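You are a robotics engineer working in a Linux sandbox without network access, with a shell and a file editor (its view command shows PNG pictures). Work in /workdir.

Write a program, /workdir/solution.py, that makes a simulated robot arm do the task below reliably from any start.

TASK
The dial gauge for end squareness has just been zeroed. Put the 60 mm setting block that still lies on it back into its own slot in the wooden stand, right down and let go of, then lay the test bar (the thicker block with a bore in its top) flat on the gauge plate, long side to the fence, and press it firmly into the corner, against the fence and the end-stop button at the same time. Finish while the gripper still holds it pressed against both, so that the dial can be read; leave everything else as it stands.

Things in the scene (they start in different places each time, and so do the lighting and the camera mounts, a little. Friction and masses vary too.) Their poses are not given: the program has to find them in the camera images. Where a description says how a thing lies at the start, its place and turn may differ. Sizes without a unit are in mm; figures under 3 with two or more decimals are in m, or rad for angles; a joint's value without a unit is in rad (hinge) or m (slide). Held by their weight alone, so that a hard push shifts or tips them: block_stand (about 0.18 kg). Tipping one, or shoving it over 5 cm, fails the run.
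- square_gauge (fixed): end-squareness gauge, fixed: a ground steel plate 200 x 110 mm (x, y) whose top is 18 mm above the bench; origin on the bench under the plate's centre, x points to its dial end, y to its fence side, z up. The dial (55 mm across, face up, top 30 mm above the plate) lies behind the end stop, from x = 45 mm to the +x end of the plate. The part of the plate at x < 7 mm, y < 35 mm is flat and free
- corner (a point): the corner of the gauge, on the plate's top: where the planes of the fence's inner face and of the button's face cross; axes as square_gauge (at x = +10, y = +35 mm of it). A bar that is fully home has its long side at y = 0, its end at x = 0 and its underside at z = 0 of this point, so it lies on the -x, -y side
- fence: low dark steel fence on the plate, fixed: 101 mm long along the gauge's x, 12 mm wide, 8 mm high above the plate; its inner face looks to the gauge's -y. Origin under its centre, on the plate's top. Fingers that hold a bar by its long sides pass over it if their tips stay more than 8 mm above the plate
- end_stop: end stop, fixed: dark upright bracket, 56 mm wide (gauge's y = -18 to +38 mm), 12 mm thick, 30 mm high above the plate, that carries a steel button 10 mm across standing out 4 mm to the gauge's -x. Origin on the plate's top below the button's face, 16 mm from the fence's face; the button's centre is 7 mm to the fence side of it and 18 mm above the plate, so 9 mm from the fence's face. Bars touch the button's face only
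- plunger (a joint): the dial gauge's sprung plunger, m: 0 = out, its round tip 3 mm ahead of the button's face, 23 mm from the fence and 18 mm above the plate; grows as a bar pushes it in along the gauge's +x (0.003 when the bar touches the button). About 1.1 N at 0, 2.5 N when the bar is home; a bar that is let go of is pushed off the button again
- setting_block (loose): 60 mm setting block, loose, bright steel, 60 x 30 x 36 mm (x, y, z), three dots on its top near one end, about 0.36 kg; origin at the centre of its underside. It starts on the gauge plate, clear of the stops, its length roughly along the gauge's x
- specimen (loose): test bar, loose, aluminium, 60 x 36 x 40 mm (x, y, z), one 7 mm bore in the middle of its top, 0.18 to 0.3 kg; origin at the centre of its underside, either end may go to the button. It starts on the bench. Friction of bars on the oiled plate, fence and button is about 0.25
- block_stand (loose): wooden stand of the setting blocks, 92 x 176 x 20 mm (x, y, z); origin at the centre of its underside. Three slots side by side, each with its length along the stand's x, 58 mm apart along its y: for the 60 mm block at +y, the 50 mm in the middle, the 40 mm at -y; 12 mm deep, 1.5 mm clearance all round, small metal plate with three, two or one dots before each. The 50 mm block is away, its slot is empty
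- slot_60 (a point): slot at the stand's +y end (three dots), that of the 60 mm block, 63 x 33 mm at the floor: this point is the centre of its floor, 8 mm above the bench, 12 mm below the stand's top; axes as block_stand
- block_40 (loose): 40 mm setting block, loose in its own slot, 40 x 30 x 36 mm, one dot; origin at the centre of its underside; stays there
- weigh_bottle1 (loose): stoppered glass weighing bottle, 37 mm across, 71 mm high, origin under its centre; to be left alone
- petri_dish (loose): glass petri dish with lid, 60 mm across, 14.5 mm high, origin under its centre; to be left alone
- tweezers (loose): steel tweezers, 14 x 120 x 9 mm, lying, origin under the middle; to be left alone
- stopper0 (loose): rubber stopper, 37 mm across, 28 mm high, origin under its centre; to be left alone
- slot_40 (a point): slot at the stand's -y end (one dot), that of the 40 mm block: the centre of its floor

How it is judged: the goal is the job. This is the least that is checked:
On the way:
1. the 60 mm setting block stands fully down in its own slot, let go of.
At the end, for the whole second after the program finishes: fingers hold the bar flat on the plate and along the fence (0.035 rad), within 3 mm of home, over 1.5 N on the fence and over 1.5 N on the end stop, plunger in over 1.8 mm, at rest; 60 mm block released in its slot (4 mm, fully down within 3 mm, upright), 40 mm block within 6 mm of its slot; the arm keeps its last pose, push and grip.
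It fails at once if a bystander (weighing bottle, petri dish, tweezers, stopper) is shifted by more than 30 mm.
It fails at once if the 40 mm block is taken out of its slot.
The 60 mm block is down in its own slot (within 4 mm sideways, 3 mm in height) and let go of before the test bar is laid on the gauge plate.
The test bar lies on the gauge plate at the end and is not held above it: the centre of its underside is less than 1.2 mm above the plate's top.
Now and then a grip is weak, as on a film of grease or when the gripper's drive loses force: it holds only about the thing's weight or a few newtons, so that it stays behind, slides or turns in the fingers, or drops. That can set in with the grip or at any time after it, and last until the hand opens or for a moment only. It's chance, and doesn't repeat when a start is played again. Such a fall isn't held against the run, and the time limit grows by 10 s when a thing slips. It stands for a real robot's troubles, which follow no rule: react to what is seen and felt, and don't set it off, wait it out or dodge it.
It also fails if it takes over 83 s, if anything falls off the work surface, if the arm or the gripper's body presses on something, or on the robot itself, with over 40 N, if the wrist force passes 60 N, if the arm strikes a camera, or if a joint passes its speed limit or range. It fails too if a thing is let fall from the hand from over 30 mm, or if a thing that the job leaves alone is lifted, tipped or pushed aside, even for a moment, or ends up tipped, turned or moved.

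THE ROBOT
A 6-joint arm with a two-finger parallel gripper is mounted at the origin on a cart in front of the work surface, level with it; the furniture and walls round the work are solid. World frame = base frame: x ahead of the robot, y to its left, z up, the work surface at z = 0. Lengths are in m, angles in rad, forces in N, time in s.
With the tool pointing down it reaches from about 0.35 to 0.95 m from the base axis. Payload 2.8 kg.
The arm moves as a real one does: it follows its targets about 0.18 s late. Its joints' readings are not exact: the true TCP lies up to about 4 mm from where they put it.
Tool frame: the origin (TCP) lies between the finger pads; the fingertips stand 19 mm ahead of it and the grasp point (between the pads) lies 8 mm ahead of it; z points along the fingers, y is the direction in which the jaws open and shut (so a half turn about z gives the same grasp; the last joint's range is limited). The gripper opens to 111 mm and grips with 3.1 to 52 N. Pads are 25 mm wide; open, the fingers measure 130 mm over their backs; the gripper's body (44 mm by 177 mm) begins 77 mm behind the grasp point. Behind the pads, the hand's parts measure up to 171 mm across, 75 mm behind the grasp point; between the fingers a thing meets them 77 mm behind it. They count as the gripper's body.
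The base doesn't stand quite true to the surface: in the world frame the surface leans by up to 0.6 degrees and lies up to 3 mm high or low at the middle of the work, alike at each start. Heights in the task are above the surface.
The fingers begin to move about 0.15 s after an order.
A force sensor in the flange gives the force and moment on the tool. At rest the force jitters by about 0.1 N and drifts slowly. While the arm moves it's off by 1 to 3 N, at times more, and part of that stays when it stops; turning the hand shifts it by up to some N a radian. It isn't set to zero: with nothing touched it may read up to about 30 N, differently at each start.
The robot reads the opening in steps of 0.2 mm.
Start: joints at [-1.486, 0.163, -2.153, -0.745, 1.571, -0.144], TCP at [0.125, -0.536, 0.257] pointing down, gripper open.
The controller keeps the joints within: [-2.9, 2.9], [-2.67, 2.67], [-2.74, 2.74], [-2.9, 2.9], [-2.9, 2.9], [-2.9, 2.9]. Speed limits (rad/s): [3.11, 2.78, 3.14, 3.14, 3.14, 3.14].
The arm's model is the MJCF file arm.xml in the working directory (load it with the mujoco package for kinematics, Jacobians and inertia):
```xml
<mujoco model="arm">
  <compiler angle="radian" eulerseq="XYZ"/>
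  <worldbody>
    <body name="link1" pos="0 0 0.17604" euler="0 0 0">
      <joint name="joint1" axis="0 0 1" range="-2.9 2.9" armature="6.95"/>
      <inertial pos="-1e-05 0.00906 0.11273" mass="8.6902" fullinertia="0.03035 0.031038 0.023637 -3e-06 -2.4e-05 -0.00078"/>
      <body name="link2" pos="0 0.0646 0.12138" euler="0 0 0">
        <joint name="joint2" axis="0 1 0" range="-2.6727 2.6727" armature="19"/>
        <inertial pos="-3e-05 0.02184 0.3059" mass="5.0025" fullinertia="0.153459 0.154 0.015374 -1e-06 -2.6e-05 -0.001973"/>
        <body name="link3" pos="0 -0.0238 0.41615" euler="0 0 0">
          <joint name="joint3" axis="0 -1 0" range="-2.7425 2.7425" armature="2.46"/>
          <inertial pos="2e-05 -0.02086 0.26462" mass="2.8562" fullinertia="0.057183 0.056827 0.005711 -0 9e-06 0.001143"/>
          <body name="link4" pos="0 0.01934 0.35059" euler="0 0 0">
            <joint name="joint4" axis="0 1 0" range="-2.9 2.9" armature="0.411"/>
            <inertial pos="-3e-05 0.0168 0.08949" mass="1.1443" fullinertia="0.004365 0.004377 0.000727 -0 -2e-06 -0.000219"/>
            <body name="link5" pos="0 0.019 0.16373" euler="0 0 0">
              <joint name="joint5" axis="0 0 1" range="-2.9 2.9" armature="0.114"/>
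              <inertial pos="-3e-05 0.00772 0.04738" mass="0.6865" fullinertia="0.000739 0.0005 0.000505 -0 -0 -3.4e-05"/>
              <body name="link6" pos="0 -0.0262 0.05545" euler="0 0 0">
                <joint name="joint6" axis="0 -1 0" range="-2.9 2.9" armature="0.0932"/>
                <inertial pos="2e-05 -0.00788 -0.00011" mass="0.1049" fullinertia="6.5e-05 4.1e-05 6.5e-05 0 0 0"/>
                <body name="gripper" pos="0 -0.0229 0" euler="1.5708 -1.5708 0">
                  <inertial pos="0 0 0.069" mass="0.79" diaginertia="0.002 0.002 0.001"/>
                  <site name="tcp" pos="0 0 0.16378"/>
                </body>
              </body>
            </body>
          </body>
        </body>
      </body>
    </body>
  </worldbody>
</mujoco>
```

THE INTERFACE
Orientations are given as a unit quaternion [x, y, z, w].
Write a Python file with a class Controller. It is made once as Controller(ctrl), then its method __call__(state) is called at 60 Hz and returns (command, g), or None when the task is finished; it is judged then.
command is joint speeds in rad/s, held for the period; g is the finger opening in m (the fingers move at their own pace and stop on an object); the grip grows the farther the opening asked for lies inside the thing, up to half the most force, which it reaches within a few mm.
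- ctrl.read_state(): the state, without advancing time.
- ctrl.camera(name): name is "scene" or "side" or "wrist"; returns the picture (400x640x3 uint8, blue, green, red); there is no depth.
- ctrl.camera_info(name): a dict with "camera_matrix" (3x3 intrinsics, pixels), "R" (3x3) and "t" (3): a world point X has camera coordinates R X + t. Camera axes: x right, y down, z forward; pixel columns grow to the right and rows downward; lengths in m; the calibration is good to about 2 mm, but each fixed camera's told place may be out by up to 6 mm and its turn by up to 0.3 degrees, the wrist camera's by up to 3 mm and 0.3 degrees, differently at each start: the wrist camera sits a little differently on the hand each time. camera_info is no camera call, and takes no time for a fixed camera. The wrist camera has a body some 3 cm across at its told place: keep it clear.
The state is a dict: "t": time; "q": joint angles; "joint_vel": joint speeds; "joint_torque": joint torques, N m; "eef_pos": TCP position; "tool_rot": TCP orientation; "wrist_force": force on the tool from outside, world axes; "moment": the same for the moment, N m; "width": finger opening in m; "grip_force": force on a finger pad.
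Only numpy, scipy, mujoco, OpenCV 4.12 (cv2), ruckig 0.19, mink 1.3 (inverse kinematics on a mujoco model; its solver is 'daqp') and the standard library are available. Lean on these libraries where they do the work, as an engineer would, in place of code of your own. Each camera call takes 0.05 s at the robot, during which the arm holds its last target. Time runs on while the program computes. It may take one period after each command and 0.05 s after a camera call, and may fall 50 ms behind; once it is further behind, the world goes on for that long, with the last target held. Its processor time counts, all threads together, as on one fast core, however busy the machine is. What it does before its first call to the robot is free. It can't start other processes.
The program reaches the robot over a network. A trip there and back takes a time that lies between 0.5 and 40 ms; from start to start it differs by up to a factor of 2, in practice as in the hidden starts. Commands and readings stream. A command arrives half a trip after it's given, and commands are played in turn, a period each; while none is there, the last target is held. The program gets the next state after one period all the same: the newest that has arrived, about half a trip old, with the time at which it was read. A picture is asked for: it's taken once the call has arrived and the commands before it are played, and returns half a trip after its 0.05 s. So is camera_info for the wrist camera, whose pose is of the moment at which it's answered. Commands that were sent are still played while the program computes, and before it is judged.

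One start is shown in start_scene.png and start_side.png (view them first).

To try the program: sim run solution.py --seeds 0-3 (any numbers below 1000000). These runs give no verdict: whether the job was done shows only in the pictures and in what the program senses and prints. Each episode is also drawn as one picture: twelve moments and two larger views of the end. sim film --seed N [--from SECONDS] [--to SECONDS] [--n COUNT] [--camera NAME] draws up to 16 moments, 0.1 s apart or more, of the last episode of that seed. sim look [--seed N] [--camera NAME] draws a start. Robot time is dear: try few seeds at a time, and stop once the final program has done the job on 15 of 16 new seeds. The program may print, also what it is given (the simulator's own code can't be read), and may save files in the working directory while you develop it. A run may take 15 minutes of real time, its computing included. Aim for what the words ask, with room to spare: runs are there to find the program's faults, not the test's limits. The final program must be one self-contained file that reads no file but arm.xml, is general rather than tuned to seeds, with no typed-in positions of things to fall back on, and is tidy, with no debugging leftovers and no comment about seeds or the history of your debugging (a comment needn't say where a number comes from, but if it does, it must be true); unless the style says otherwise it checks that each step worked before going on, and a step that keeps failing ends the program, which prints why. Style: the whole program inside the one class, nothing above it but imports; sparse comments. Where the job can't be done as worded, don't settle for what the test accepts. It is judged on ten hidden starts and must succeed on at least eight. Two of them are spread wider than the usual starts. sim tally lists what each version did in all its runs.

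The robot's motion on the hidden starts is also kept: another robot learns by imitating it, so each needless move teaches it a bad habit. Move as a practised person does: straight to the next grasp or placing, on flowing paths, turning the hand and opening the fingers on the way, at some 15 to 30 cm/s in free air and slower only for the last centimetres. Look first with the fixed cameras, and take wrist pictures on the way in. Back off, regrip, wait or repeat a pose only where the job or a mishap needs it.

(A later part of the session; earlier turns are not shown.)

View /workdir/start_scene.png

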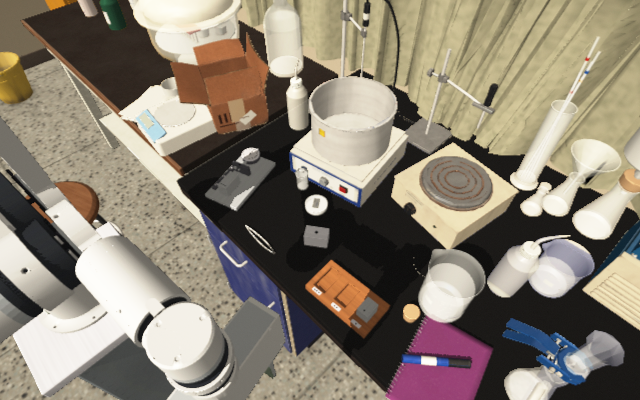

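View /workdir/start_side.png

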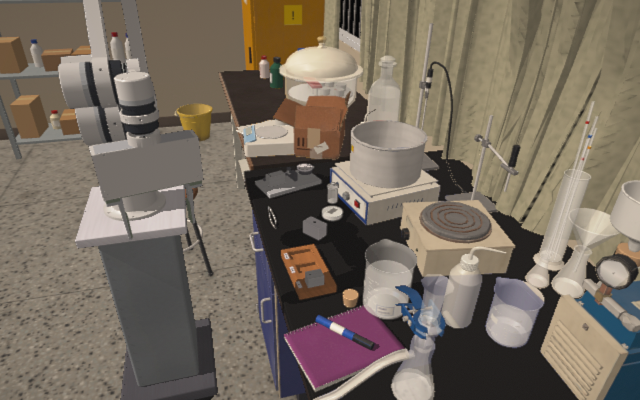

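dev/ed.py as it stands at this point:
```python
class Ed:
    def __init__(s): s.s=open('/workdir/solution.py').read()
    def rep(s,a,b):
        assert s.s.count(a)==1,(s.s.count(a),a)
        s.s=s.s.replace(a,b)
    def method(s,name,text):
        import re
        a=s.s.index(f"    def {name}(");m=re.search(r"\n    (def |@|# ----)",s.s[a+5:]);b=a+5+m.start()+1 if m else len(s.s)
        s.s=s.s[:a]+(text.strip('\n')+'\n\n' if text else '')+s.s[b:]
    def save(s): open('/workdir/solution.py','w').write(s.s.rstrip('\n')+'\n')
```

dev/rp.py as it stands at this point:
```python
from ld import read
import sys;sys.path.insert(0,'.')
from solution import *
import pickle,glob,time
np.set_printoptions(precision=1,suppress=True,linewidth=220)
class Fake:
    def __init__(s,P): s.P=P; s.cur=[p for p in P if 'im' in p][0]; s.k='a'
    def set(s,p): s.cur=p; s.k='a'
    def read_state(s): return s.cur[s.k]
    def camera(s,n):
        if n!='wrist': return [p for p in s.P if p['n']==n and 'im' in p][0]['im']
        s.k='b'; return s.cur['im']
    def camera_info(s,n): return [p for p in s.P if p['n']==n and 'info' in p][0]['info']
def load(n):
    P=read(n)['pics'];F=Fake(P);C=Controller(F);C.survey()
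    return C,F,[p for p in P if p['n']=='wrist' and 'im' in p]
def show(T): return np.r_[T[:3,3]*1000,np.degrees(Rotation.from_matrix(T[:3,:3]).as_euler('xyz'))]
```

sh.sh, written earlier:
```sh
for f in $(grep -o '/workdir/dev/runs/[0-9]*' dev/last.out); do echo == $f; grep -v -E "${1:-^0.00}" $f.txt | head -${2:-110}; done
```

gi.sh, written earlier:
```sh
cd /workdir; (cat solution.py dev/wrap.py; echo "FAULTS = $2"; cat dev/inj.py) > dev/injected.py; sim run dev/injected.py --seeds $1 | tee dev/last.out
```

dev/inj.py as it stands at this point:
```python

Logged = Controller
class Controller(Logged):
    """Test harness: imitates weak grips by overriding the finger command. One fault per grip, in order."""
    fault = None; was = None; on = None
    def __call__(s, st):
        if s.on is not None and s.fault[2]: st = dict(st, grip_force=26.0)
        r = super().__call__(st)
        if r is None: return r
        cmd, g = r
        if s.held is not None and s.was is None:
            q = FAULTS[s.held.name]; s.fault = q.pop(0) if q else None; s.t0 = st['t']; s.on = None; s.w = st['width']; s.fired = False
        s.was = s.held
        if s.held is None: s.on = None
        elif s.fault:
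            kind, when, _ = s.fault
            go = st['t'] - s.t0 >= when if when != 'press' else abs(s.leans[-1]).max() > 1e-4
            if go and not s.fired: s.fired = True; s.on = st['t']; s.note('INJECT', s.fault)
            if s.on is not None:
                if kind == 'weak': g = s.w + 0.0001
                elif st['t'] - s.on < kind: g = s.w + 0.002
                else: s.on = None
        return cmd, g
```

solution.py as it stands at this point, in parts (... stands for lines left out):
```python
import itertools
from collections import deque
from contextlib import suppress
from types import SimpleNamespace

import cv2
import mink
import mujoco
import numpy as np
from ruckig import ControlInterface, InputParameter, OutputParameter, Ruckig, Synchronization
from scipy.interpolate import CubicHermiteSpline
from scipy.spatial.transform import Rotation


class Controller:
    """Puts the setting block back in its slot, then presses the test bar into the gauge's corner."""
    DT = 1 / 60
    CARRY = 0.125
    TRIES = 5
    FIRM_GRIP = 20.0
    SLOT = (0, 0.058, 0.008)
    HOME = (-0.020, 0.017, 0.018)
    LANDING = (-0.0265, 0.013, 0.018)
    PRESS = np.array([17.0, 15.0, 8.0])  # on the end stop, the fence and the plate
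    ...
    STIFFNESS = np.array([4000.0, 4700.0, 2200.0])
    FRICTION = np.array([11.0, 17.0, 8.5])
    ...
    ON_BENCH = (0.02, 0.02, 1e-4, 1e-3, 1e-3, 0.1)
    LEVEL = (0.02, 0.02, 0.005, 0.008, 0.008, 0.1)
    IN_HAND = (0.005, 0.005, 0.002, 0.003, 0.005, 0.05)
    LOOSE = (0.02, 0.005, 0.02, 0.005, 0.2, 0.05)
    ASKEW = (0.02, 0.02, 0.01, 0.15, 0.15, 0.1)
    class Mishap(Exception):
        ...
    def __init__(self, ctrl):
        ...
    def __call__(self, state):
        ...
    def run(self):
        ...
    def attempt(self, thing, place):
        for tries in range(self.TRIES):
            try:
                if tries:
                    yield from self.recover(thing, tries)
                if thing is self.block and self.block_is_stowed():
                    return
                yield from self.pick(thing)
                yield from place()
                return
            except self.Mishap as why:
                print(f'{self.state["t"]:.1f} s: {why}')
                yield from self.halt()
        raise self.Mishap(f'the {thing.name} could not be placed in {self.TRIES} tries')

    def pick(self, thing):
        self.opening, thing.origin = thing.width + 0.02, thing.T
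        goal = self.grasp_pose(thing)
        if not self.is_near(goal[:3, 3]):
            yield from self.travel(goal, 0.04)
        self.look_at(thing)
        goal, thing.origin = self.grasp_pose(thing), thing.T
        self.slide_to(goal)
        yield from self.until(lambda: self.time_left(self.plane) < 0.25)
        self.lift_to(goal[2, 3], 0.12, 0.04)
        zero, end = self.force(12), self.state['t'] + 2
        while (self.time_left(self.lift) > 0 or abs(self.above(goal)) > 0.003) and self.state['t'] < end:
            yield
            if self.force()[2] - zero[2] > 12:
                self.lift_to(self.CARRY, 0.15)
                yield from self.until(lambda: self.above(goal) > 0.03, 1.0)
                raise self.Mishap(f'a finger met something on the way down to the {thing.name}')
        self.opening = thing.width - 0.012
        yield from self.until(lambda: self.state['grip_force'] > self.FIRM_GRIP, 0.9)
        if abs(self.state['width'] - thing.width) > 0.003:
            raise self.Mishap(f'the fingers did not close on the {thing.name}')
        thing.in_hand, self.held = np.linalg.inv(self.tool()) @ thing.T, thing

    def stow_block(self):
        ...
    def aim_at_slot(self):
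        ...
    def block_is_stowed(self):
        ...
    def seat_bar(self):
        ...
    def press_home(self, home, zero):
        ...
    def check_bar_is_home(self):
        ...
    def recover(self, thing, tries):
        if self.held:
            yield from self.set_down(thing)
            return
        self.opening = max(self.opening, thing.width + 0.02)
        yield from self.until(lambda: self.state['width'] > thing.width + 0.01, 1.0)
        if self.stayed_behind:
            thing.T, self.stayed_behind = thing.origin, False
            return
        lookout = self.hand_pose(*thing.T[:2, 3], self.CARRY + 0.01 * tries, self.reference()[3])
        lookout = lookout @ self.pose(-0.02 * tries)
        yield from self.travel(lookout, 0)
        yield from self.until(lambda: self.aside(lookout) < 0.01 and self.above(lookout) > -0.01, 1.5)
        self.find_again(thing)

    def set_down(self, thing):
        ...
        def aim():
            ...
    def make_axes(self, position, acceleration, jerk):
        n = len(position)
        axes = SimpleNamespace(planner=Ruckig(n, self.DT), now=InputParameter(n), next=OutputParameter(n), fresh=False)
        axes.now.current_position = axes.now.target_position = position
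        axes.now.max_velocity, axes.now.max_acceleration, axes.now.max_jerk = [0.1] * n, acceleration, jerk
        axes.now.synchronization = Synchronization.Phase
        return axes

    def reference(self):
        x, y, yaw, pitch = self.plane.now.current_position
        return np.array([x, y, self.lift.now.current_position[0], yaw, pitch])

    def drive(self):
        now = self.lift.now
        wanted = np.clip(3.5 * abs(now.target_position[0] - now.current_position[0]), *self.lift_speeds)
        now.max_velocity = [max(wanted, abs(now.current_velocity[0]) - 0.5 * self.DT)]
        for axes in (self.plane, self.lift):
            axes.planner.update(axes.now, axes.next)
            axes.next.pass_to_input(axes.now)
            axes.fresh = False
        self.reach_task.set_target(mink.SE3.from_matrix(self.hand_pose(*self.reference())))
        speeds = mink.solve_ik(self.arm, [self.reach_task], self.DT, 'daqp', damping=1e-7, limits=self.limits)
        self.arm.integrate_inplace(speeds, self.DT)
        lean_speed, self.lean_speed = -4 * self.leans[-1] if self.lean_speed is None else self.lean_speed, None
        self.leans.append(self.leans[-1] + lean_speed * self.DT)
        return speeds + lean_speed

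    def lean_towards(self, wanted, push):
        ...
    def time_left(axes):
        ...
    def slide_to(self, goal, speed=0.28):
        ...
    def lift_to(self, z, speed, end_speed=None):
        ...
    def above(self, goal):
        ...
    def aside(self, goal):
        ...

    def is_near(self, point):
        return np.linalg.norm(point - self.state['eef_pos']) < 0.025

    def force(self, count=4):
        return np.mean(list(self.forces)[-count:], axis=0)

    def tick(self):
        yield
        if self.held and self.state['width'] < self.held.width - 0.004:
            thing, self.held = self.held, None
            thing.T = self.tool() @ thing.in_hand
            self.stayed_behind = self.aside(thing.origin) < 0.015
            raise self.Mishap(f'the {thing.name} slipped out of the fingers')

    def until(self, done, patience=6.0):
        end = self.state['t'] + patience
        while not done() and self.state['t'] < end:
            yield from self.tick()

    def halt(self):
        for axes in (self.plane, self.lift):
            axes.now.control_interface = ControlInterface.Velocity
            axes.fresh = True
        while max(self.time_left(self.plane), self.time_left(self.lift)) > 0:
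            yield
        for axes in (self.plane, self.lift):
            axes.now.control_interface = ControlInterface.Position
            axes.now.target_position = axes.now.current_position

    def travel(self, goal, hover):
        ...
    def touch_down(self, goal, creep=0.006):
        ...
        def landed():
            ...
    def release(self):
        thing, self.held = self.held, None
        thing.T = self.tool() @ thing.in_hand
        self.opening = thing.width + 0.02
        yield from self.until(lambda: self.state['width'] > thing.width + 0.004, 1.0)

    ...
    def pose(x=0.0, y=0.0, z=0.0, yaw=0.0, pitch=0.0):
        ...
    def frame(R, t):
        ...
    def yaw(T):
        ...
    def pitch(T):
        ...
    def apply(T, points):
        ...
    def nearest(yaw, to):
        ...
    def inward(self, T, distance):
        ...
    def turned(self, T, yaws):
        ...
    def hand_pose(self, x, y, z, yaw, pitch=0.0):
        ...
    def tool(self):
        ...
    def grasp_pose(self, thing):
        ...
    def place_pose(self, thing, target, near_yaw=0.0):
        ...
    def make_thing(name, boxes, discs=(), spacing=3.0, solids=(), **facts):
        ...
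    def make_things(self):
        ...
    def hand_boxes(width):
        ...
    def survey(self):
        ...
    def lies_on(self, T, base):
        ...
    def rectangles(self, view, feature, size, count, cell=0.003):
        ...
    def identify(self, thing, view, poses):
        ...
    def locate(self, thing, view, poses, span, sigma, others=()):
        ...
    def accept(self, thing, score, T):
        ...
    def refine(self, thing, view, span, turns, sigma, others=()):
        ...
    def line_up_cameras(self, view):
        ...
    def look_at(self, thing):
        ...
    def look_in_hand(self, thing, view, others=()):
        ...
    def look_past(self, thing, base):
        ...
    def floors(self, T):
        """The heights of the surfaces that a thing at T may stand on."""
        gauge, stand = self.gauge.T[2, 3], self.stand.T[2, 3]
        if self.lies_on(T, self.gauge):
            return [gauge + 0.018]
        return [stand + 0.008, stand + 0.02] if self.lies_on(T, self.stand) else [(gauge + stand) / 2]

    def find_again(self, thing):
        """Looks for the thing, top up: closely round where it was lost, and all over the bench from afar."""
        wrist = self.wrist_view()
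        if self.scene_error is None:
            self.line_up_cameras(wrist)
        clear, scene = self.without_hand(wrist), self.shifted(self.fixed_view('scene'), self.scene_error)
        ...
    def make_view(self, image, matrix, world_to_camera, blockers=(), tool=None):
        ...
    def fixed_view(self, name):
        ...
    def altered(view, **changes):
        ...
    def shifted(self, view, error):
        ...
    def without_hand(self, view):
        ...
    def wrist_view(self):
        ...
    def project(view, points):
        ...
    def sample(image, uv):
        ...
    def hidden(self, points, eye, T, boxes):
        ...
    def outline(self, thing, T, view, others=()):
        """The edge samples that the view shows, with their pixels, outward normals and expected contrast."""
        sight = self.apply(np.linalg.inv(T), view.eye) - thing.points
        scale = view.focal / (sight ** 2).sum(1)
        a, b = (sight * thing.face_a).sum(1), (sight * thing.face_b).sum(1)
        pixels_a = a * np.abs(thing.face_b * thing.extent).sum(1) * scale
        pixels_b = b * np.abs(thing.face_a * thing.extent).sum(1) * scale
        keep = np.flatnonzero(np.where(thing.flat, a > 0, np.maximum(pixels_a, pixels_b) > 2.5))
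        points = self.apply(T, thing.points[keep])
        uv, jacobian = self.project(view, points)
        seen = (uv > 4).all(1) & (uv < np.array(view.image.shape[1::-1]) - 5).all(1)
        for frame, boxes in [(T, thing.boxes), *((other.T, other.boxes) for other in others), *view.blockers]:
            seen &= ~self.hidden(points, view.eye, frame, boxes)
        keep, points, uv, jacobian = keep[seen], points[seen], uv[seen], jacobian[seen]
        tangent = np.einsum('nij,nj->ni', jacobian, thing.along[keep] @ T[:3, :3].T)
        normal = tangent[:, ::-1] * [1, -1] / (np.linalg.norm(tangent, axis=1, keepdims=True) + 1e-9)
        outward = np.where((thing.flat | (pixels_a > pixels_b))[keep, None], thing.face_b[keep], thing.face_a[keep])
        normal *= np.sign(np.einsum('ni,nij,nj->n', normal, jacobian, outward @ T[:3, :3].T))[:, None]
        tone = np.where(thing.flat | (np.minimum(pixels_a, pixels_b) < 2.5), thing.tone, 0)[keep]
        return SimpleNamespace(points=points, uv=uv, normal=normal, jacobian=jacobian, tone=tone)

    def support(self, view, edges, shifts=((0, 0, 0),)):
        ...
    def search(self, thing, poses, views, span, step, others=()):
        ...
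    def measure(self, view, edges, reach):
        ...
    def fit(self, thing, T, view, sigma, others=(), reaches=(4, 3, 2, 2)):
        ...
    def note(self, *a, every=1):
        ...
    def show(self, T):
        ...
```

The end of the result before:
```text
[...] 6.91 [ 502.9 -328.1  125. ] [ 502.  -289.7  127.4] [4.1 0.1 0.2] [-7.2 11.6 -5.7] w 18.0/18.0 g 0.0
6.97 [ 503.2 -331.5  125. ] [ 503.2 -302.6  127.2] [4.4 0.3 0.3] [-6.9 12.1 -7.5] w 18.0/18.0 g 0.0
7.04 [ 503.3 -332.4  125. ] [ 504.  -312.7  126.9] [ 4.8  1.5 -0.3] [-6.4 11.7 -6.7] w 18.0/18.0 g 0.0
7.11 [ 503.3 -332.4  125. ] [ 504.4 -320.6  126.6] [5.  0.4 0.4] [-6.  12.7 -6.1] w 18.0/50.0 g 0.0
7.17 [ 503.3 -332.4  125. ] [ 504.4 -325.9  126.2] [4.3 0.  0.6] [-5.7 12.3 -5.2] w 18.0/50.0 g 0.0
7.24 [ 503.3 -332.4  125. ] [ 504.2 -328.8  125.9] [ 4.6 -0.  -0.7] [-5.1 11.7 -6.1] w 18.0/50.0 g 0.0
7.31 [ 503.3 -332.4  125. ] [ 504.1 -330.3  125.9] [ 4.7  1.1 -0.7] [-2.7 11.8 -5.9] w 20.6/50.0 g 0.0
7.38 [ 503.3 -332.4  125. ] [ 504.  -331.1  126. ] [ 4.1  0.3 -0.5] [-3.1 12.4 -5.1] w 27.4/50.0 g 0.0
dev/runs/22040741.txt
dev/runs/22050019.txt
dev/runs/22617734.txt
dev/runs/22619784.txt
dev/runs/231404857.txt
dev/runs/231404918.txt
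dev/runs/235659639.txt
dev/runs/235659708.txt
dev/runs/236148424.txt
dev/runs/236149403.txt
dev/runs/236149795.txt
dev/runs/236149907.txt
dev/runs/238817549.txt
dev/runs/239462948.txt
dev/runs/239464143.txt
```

```bash
cd /workdir && cat > dev/e11.py <<'EOF'
from ed import Ed
e=Ed()
e.rep("OutputParameter, Ruckig, Synchronization","OutputParameter, Ruckig, RuckigError, Synchronization")
e.rep("""        for axes in (self.plane, self.lift):
            axes.planner.update(axes.now, axes.next)
            axes.next.pass_to_input(axes.now)
            axes.fresh = False
""","""        self.advance(self.plane)
        self.advance(self.lift)
""")
e.rep("        axes.now.synchronization = Synchronization.Phase\n        return axes\n","""        return axes

    @staticmethod
    def advance(axes):
        now, axes.fresh = axes.now, False
        try:
            now.synchronization = Synchronization.Phase
            axes.planner.update(now, axes.next)
        except RuckigError:  # round-off can defeat the planner when an axis is all but there
            now.current_velocity, now.current_acceleration = np.round([now.current_velocity, now.current_acceleration], 6)
            now.synchronization = Synchronization.No
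            axes.planner.update(now, axes.next)
        axes.next.pass_to_input(now)
""")
e.rep("jacobian=jacobian, tone=tone)","jacobian=jacobian, tone=tone, flat=thing.flat[keep])")
e.method('find_again','''
    def is_taken(self, thing, T):
        """Whether something else is known to stand at T."""
        other = self.bar if thing is self.block else self.block
        spots = [other.T, self.stand.T @ self.pose(y=-0.058), *(self.gauge.T @ self.pose(x, 0.01) for x in (0.02, 0.05, 0.08))]
        return any(np.linalg.norm((T - spot)[:2, 3]) < 0.028 for spot in spots)

    def mark_shows(self, thing, T, view):
        """The share of the dots or the bore on the thing's top that the picture bears out."""
        edges = self.outline(thing, T, view)
        if not edges.flat.any():
            return 0.0
        gaps, trust = self.measure(view, edges, 2)
        return (trust * (np.abs(gaps) < 1))[edges.flat].sum() / thing.flat.sum()

    def find_again(self, thing):
        """Looks for the thing, top up: closely round where it was lost, and all over the bench from afar."""
        wrist = self.wrist_view()
        if self.scene_error is None:
            self.line_up_cameras(wrist)
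        clear, scene = self.without_hand(wrist), self.shifted(self.fixed_view('scene'), self.scene_error)
        hits = []
        for dx, dy in itertools.product(np.arange(-0.075, 0.08, 0.03), repeat=2):
            T = self.pose(thing.T[0, 3] + dx, thing.T[1, 3] + dy)
            poses = [T @ self.pose(z=z, yaw=yaw) for z in self.floors(T) for yaw in np.arange(0, 2 * np.pi, 0.15)]
            hits.append(self.search(thing, poses, [clear], (0.018, 0.018, 0), 0.003))
        poses = [thing.origin] + [T for _, T in sorted(hits, key=lambda hit: -hit[0]) if not self.is_taken(thing, T)][:8]
        for T in self.rectangles(scene, cv2.log(scene.image.min(2) + 25), thing.size, 8):
            poses += self.turned(T, (0, np.pi))
        sure, likely = [], [(0.55, thing.T)]
        for T in poses:
            starts = [self.pose(*T[:2, 3], z, self.yaw(T) + turn) for z in self.floors(T) for turn in np.arange(-3, 4) * 0.04]
            T = self.search(thing, starts, [clear, scene], (0.008, 0.008, 0), 0.002)[1]
            flat, askew = self.fit(thing, T, wrist, self.LEVEL), self.fit(thing, T, wrist, self.ASKEW, (), (6, 5, 4, 3, 2, 2))
            near, T = askew if askew[0] > flat[0] + 0.05 else flat
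            if self.is_taken(thing, T) or not -0.005 < T[2, 3] - self.floors(T)[0] < 0.025:
                continue
            afar = self.search(thing, [T], [scene], (0.004, 0.004, 0), 0.001)[0]
            likely.append((afar, T))
            self.note('cand', np.round([near * 100, afar * 100, 100 * self.mark_shows(thing, T, wrist)]), self.show(T))
            if near > 0.3 and self.mark_shows(thing, T, wrist) > 0.6:
                sure.append((near + afar, T))
        thing.T = max(sure or likely, key=lambda hit: hit[0])[1]
        self.note('found', len(sure), self.show(thing.T))
        if not sure:
            raise self.Mishap(f'the {thing.name} is not to be seen standing upright')
''')
e.save()
EOF
cd dev && python e11.py && cd .. && cat > dev/t10.py <<'EOF'
from rp import *
rng=np.random.default_rng(0)
def rec(C):
    out=[]
    C.note=lambda *a,**k: out.append(a) if a[0]=='cand' else None
    return out
def top(out): return [tuple(int(v) for v in o[1]) for o in sorted(out,key=lambda o:-o[1][2]-o[1][0])[:5]]
print('true cases')
for n in ('236149907','236149795','236149403','236148424','22050019','22619784','22040741','238817549'):
  for name,i in (('block',0),('bar',4)):
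    C,F,W=load(n);F.set(W[0]);C.look_at(C.block);th=getattr(C,name)
    if n=='238817549' and i: i=6
    if i>=len(W) or W[i]['a']['width']<.045: continue
    if i: F.set(W[i]);C.look_at(th)
    true=th.T;th.origin=C.pose(.3,.3)
    F.set(W[i]);th.T=C.pose(*rng.uniform(-.05,.05,2))@true;out=rec(C)
    try: C.find_again(th);r='ok'
    except C.Mishap: r='NO'
    print(n,name,r,show(np.linalg.inv(true)@th.T),top(out))
print('false cases')
n='239462948';P=read(n)['pics'];S=[p for p in P if p['n']=='scene' and 'im' in p]
C,F,W=load(n);F.set(W[0]);C.look_at(C.block);C.block.origin=C.block.T;C.bar.origin=C.bar.T
for s in S[1:]:
    w=[p for p in W if p['b']['t']<s['b']['t']][-1];th=C.block if s['b']['t']<20 else C.bar
    F.P=[s]+P
    for at in ((.49,-.2),(.47,-.1),(.5,-.45),(.45,-.03),(.55,.05)):
        if th is C.bar: C.block.T=C.stand.T@C.pose(*C.SLOT)
        F.set(w);th.T=C.pose(*at);out=rec(C)
        try: C.find_again(th);r='FALSE'
        except C.Mishap: r='no'
        print('%.1f'%s['b']['t'],r,show(th.T)[:3],top(out))
EOF
python dev/t10.py; cat > dev/t11.py <<'EOF'
from rp import *
C,F,W=load('236149907');rng=np.random.default_rng(1);bad=0;fb=0
for k in range(6000):
    try:
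        u=rng.random();ref=C.reference()
        s=10**rng.uniform(-9,-.5)
        g=C.hand_pose(*(np.clip(ref[:2]+rng.normal(size=2)*s,-1,1)),.1,np.clip(ref[3]+rng.normal()*s*rng.choice([0,1,5]),-2,2),rng.choice([0,0,0,.1]))
        if u<.15:
            for _ in C.halt(): C.advance(C.plane);C.advance(C.lift)
        else:
            C.slide_to(g,rng.choice([.28,.012]));C.lift_to(ref[2]+rng.normal()*s*.1,.1,.02)
        for _ in range(rng.choice([1,3,20,100])):
            now=C.lift.now
            now.max_velocity=[max(np.clip(3.5*abs(now.target_position[0]-now.current_position[0]),*C.lift_speeds),abs(now.current_velocity[0])-.5*C.DT)]
            C.advance(C.plane);C.advance(C.lift);fb+=C.plane.now.synchronization==Synchronization.No or C.lift.now.synchronization==Synchronization.No
    except RuckigError as e: bad+=1;print(str(e)[:600]);break
print('bad',bad,'fallbacks',fb)
EOF
python dev/t11.py
```

```text
true cases
236149907 block ok [-0.3  0.  -1.  -0.2 -0.2  0.3] [(35, 58, 80), (25, 23, 81), (28, 28, 15), (29, 27, 2), (20, 31, 5)]
236149907 bar ok [  0.3  -0.6  -0.1   0.9   0.4 179.9] [(81, 82, 96), (80, 82, 96), (80, 82, 96), (80, 82, 96), (28, 17, 30)]
236149795 block ok [-0.3  0.  -1.3 -0.2 -0.2  0. ] [(56, 61, 92), (55, 61, 92), (37, 61, 62), (30, 26, 31), (28, 23, 28)]
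236149795 bar ok [   0.    -0.    -0.1    0.    -0.  -180. ] [(85, 83, 98), (85, 83, 98), (85, 83, 98), (85, 83, 98), (85, 83, 98)]
236149403 block ok [-0.2  0.  -1.1 -0.1 -0.2  0.1] [(45, 65, 92), (45, 65, 92), (45, 65, 92), (18, 16, 29), (17, 16, 29)]
236149403 bar ok [-0.1  0.  -0.3 -0.  -0.   0. ] [(73, 84, 99), (73, 84, 99), (73, 84, 99), (73, 84, 99), (73, 84, 99)]
236148424 block ok [-0.3 -0.3 -1.5 -0.3 -0.1 -0.5] [(62, 55, 95), (61, 55, 95), (29, 21, 20), (18, 29, 26), (22, 27, 20)]
236148424 bar ok [-0. -0.  0.  0. -0. -0.] [(81, 82, 99), (81, 82, 99), (81, 82, 99), (81, 82, 99), (81, 82, 99)]
22050019 block ok [-0.4  0.1 -1.3 -0.1 -0.   0.1] [(62, 56, 93), (62, 56, 93), (62, 56, 93), (26, 26, 52), (29, 33, 45)]
22050019 bar ok [-0.1  0.  -0.4  0.  -0.   0. ] [(76, 83, 89), (76, 83, 86), (76, 83, 86), (76, 83, 86), (76, 83, 86)]
22619784 block ok [-0.2  0.  -1.2 -0.2 -0.4  0.1] [(49, 53, 97), (49, 53, 97), (40, 18, 97), (35, 22, 97), (23, 46, 65)]
22040741 block ok [ 1.1 -0.5  2.2 -0.4 -0.4  0. ] [(43, 58, 98), (33, 22, 98), (33, 22, 98), (24, 30, 50), (24, 30, 50)]
238817549 block ok [-0.3 -0.  -1.2 -0.2 -0.3  0. ] [(56, 61, 89), (31, 21, 89), (28, 34, 50), (32, 53, 30), (21, 54, 28)]
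238817549 bar ok [-0.  -0.  -0.1  0.  -0.   0. ] [(85, 82, 98), (85, 82, 98), (85, 82, 98), (85, 82, 98), (20, 31, 21)]
false cases
8.6 no [ 490. -200.    0.] [(19, 28, 16), (27, 26, 3), (12, 13, 17), (18, 23, 6), (21, 27, 3)]
8.6 no [ 470. -100.    0.] [(17, 11, 25), (12, 27, 30), (19, 28, 16), (8, 39, 13), (8, 17, 3)]
8.6 no [ 500. -450.    0.] [(34, 22, 43), (36, 27, 27), (48, 27, 8), (47, 20, 5), (45, 21, 0)]
8.6 no [450. -30.   0.] [(32, 26, 13), (16, 28, 29), (41, 30, 0), (19, 28, 16), (29, 30, 3)]
8.6 no [550.  50.   0.] [(54, 13, 0), (44, 15, 0), (31, 26, 13), (42, 19, 0), (40, 30, 0)]
10.2 no [ 490. -200.    0.] [(14, 27, 24), (23, 31, 10), (23, 21, 9), (22, 28, 4), (21, 26, 3)]
10.2 no [ 470. -100.    0.] [(18, 24, 20), (23, 31, 10), (11, 27, 16), (9, 26, 10), (6, 32, 8)]
10.2 no [ 500. -450.    0.] [(36, 23, 48), (19, 25, 59), (44, 24, 0), (36, 29, 1), (23, 31, 10)]
10.2 no [450. -30.   0.] [(26, 25, 29), (15, 25, 33), (23, 22, 15), (33, 30, 2), (23, 31, 10)]
10.2 no [550.  50.   0.] [(32, 16, 3), (23, 31, 10), (30, 24, 0), (30, 33, 0), (29, 30, 0)]
11.7 no [ 490. -200.    0.] [(21, 25, 17), (20, 25, 17), (20, 24, 16), (21, 31, 11), (13, 24, 7)]
11.7 no [ 470. -100.    0.] [(21, 31, 11), (15, 25, 16), (10, 25, 14), (24, 16, 0), (9, 38, 6)]
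11.7 FALSE [ 501.9 -357.5   12.4] [(31, 31, 76), (31, 23, 62), (31, 23, 62), (35, 27, 1), (21, 31, 11)]
11.7 no [450. -30.   0.] [(31, 17, 22), (18, 14, 20), (22, 31, 11), (21, 31, 11), (26, 30, 0)]
11.7 no [550.  50.   0.] [(28, 16, 18), (28, 16, 18), (12, 19, 21), (21, 31, 11), (22, 21, 0)]
26.1 no [ 490. -200.    0.] [(20, 52, 34), (20, 52, 34), (15, 21, 30), (25, 37, 0), (25, 37, 0)]
26.1 no [ 470. -100.    0.] [(18, 30, 49), (20, 52, 34), (20, 52, 34), (26, 20, 0), (25, 37, 0)]
26.1 no [ 500. -450.    0.] [(20, 52, 34), (20, 52, 34), (25, 37, 0), (25, 37, 0), (13, 29, 0)]
26.1 no [450. -30.   0.] [(18, 30, 49), (20, 52, 34), (20, 52, 34), (13, 18, 24), (30, 20, 2)]
26.1 no [550.  50.   0.] [(20, 52, 34), (20, 52, 34), (31, 34, 2), (28, 30, 2), (30, 21, 0)]
27.7 no [ 490. -200.    0.] [(18, 19, 35), (15, 17, 7), (19, 20, 2), (18, 20, 1), (17, 20, 1)]
27.7 no [ 470. -100.    0.] [(18, 34, 49), (19, 27, 46), (24, 38, 1), (24, 39, 1), (6, 45, 11)]
27.7 no [ 500. -450.    0.] [(6, 45, 11), (6, 45, 11), (16, 37, 0), (16, 37, 0), (8, 29, 0)]
27.7 no [450. -30.   0.] [(17, 34, 49), (24, 19, 26), (24, 19, 25), (23, 33, 1), (6, 45, 11)]
27.7 no [550.  50.   0.] [(36, 21, 32), (24, 19, 26), (28, 23, 1), (28, 20, 1), (26, 26, 1)]
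29.3 no [ 490. -200.    0.] [(17, 20, 37), (10, 42, 23), (10, 42, 23), (18, 20, 1), (14, 21, 1)]
29.3 no [ 470. -100.    0.] [(22, 34, 47), (21, 38, 46), (32, 34, 23), (10, 42, 23), (10, 42, 23)]
29.3 no [ 500. -450.    0.] [(10, 42, 23), (10, 42, 23), (15, 38, 0), (15, 38, 0), (8, 29, 0)]
29.3 no [450. -30.   0.] [(10, 42, 23), (10, 42, 23), (22, 26, 6), (23, 39, 1), (21, 27, 3)]
29.3 no [550.  50.   0.] [(10, 42, 23), (10, 42, 23), (28, 16, 1), (28, 17, 1), (27, 16, 1)]
30.8 no [ 490. -200.    0.] [(7, 28, 23), (7, 28, 23), (21, 27, 2), (21, 19, 2), (14, 26, 5)]
30.8 no [ 470. -100.    0.] [(22, 32, 51), (19, 30, 51), (39, 38, 14), (39, 38, 14), (7, 28, 23)]
30.8 no [ 500. -450.    0.] [(7, 28, 23), (7, 28, 23), (14, 38, 1), (14, 38, 1), (11, 30, 0)]
30.8 no [450. -30.   0.] [(39, 40, 10), (25, 20, 15), (34, 43, 0), (7, 28, 23), (7, 28, 23)]
30.8 no [550.  50.   0.] [(29, 31, 1), (7, 28, 23), (7, 28, 23), (23, 32, 1), (23, 32, 1)]
bad 0 fallbacks 7
```

```bash
cd /workdir && cat > dev/e12.py <<'EOF'
from ed import Ed
e=Ed()
e.rep("if near > 0.3 and self.mark_shows(thing, T, wrist) > 0.6:","if near > max(0.3, 0.72 - afar) and self.mark_shows(thing, T, wrist) > 0.7:")
e.rep("[(0.55, thing.T)]","[(0.6, thing.T)]")
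e.rep("""            poses += self.turned(T, (0, np.pi))
        sure""","""            if np.linalg.norm((T - thing.T)[:2, 3]) < 0.18:
                poses += self.turned(T, (0, np.pi))
        sure""")
e.rep('"""Looks for the thing, top up: closely round where it was lost, and all over the bench from afar."""','"""Looks for the thing, top up, round where it was lost; if unsure, notes the likeliest place for the next look."""')
e.method('tick','''
    def tick(self):
        yield
        thing = self.held
        if thing and self.state['width'] < thing.width - 0.004:
            self.held, self.stayed_behind = None, np.linalg.norm((thing.T - thing.origin)[:2, 3]) < 0.015
            raise self.Mishap(f'the {thing.name} slipped out of the fingers')
        if thing and self.state['grip_force'] > 0.5:
            thing.T = self.tool() @ thing.in_hand
''')
e.rep("""        thing, self.held = self.held, None
        thing.T = self.tool() @ thing.in_hand
        self.opening = thing.width + 0.02
""","""        thing, self.held = self.held, None
        thing.T, self.opening = self.tool() @ thing.in_hand, thing.width + 0.02
""")
e.rep("yield from self.pick(thing)","yield from self.pick(thing, (0.025,) if tries else (0.12, 0.04))")
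e.rep("def pick(self, thing):","def pick(self, thing, speeds):")
e.rep("""        self.lift_to(goal[2, 3], 0.12, 0.04)
        zero, end = self.force(12), self.state['t'] + 2
""","""        self.lift_to(goal[2, 3], *speeds)
        zero, end = self.force(12), self.state['t'] + 4
""")
e.save()
EOF
cd dev && python e12.py && cd .. && python dev/t10.py | grep -E 'FALSE|NO'; sed -i "s/if s.on is not None and s.fault\[2\]/if s.on is not None and s.fault[2] and st['grip_force'] > 0/" dev/inj.py; bash dev/gi.sh 9 "{'block': [(0.15, 0.55, True), (0.15, 2.7, True)], 'bar': [(0.15, 0.6, True), (0.15, 1.9, True)]}"; bash dev/sh.sh '^0.00|press|down|in hand|cand' 60
```

```text
seed 9: ran (13.44 s, 2.88 s of it while the program computed)
  peaks (forces smoothed over 0.04 s; joint_speed as a share of its limit): {'wrist_N': 4.99, 'joint_speed': 0.23}
  printed:
    /workdir/dev/runs/242352515
    4.8 s: the block slipped out of the fingers
    6.9 s: the block is not where it was expected
    8.1 s: the block is not to be seen standing upright
    9.7 s: the block is not to be seen standing upright
    11.2 s: the block is not to be seen standing upright
    Stopped: the block could not be placed in 5 tries
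seed 9 drawn, picture: /workdir/pics/film_30_9.png
1 run
== /workdir/dev/runs/242352515
2.26 refine gauge 0.67 [ 493.5 -367.4   -5.6    0.1    0.     9.9] [ 3.1 -5.  -5.6  0.1  0.   0.3]
2.26 refine block 0.58 [ 444.7 -371.6   12.4    0.1    0.     2.3] [-1.6 -1.7 -0.   0.   0.  -4.1]
4.38 INJECT (0.15, 0.55, True)
5.71 in slot [-130.1 -341.1    4.4    0.1    0.   -11.7]
6.94 refine block 0.2 [ 439.6 -362.3   12.9    0.1    0.     9.8] [-4.7  9.5  0.5  0.   0.   7.5]
8.06 found 0 [ 444.7 -371.6   12.4    0.1    0.     2.3]
9.68 found 0 [ 444.7 -371.6   12.4    0.1    0.     2.3]
11.18 found 0 [ 444.7 -371.6   12.4    0.1    0.     2.3]
```

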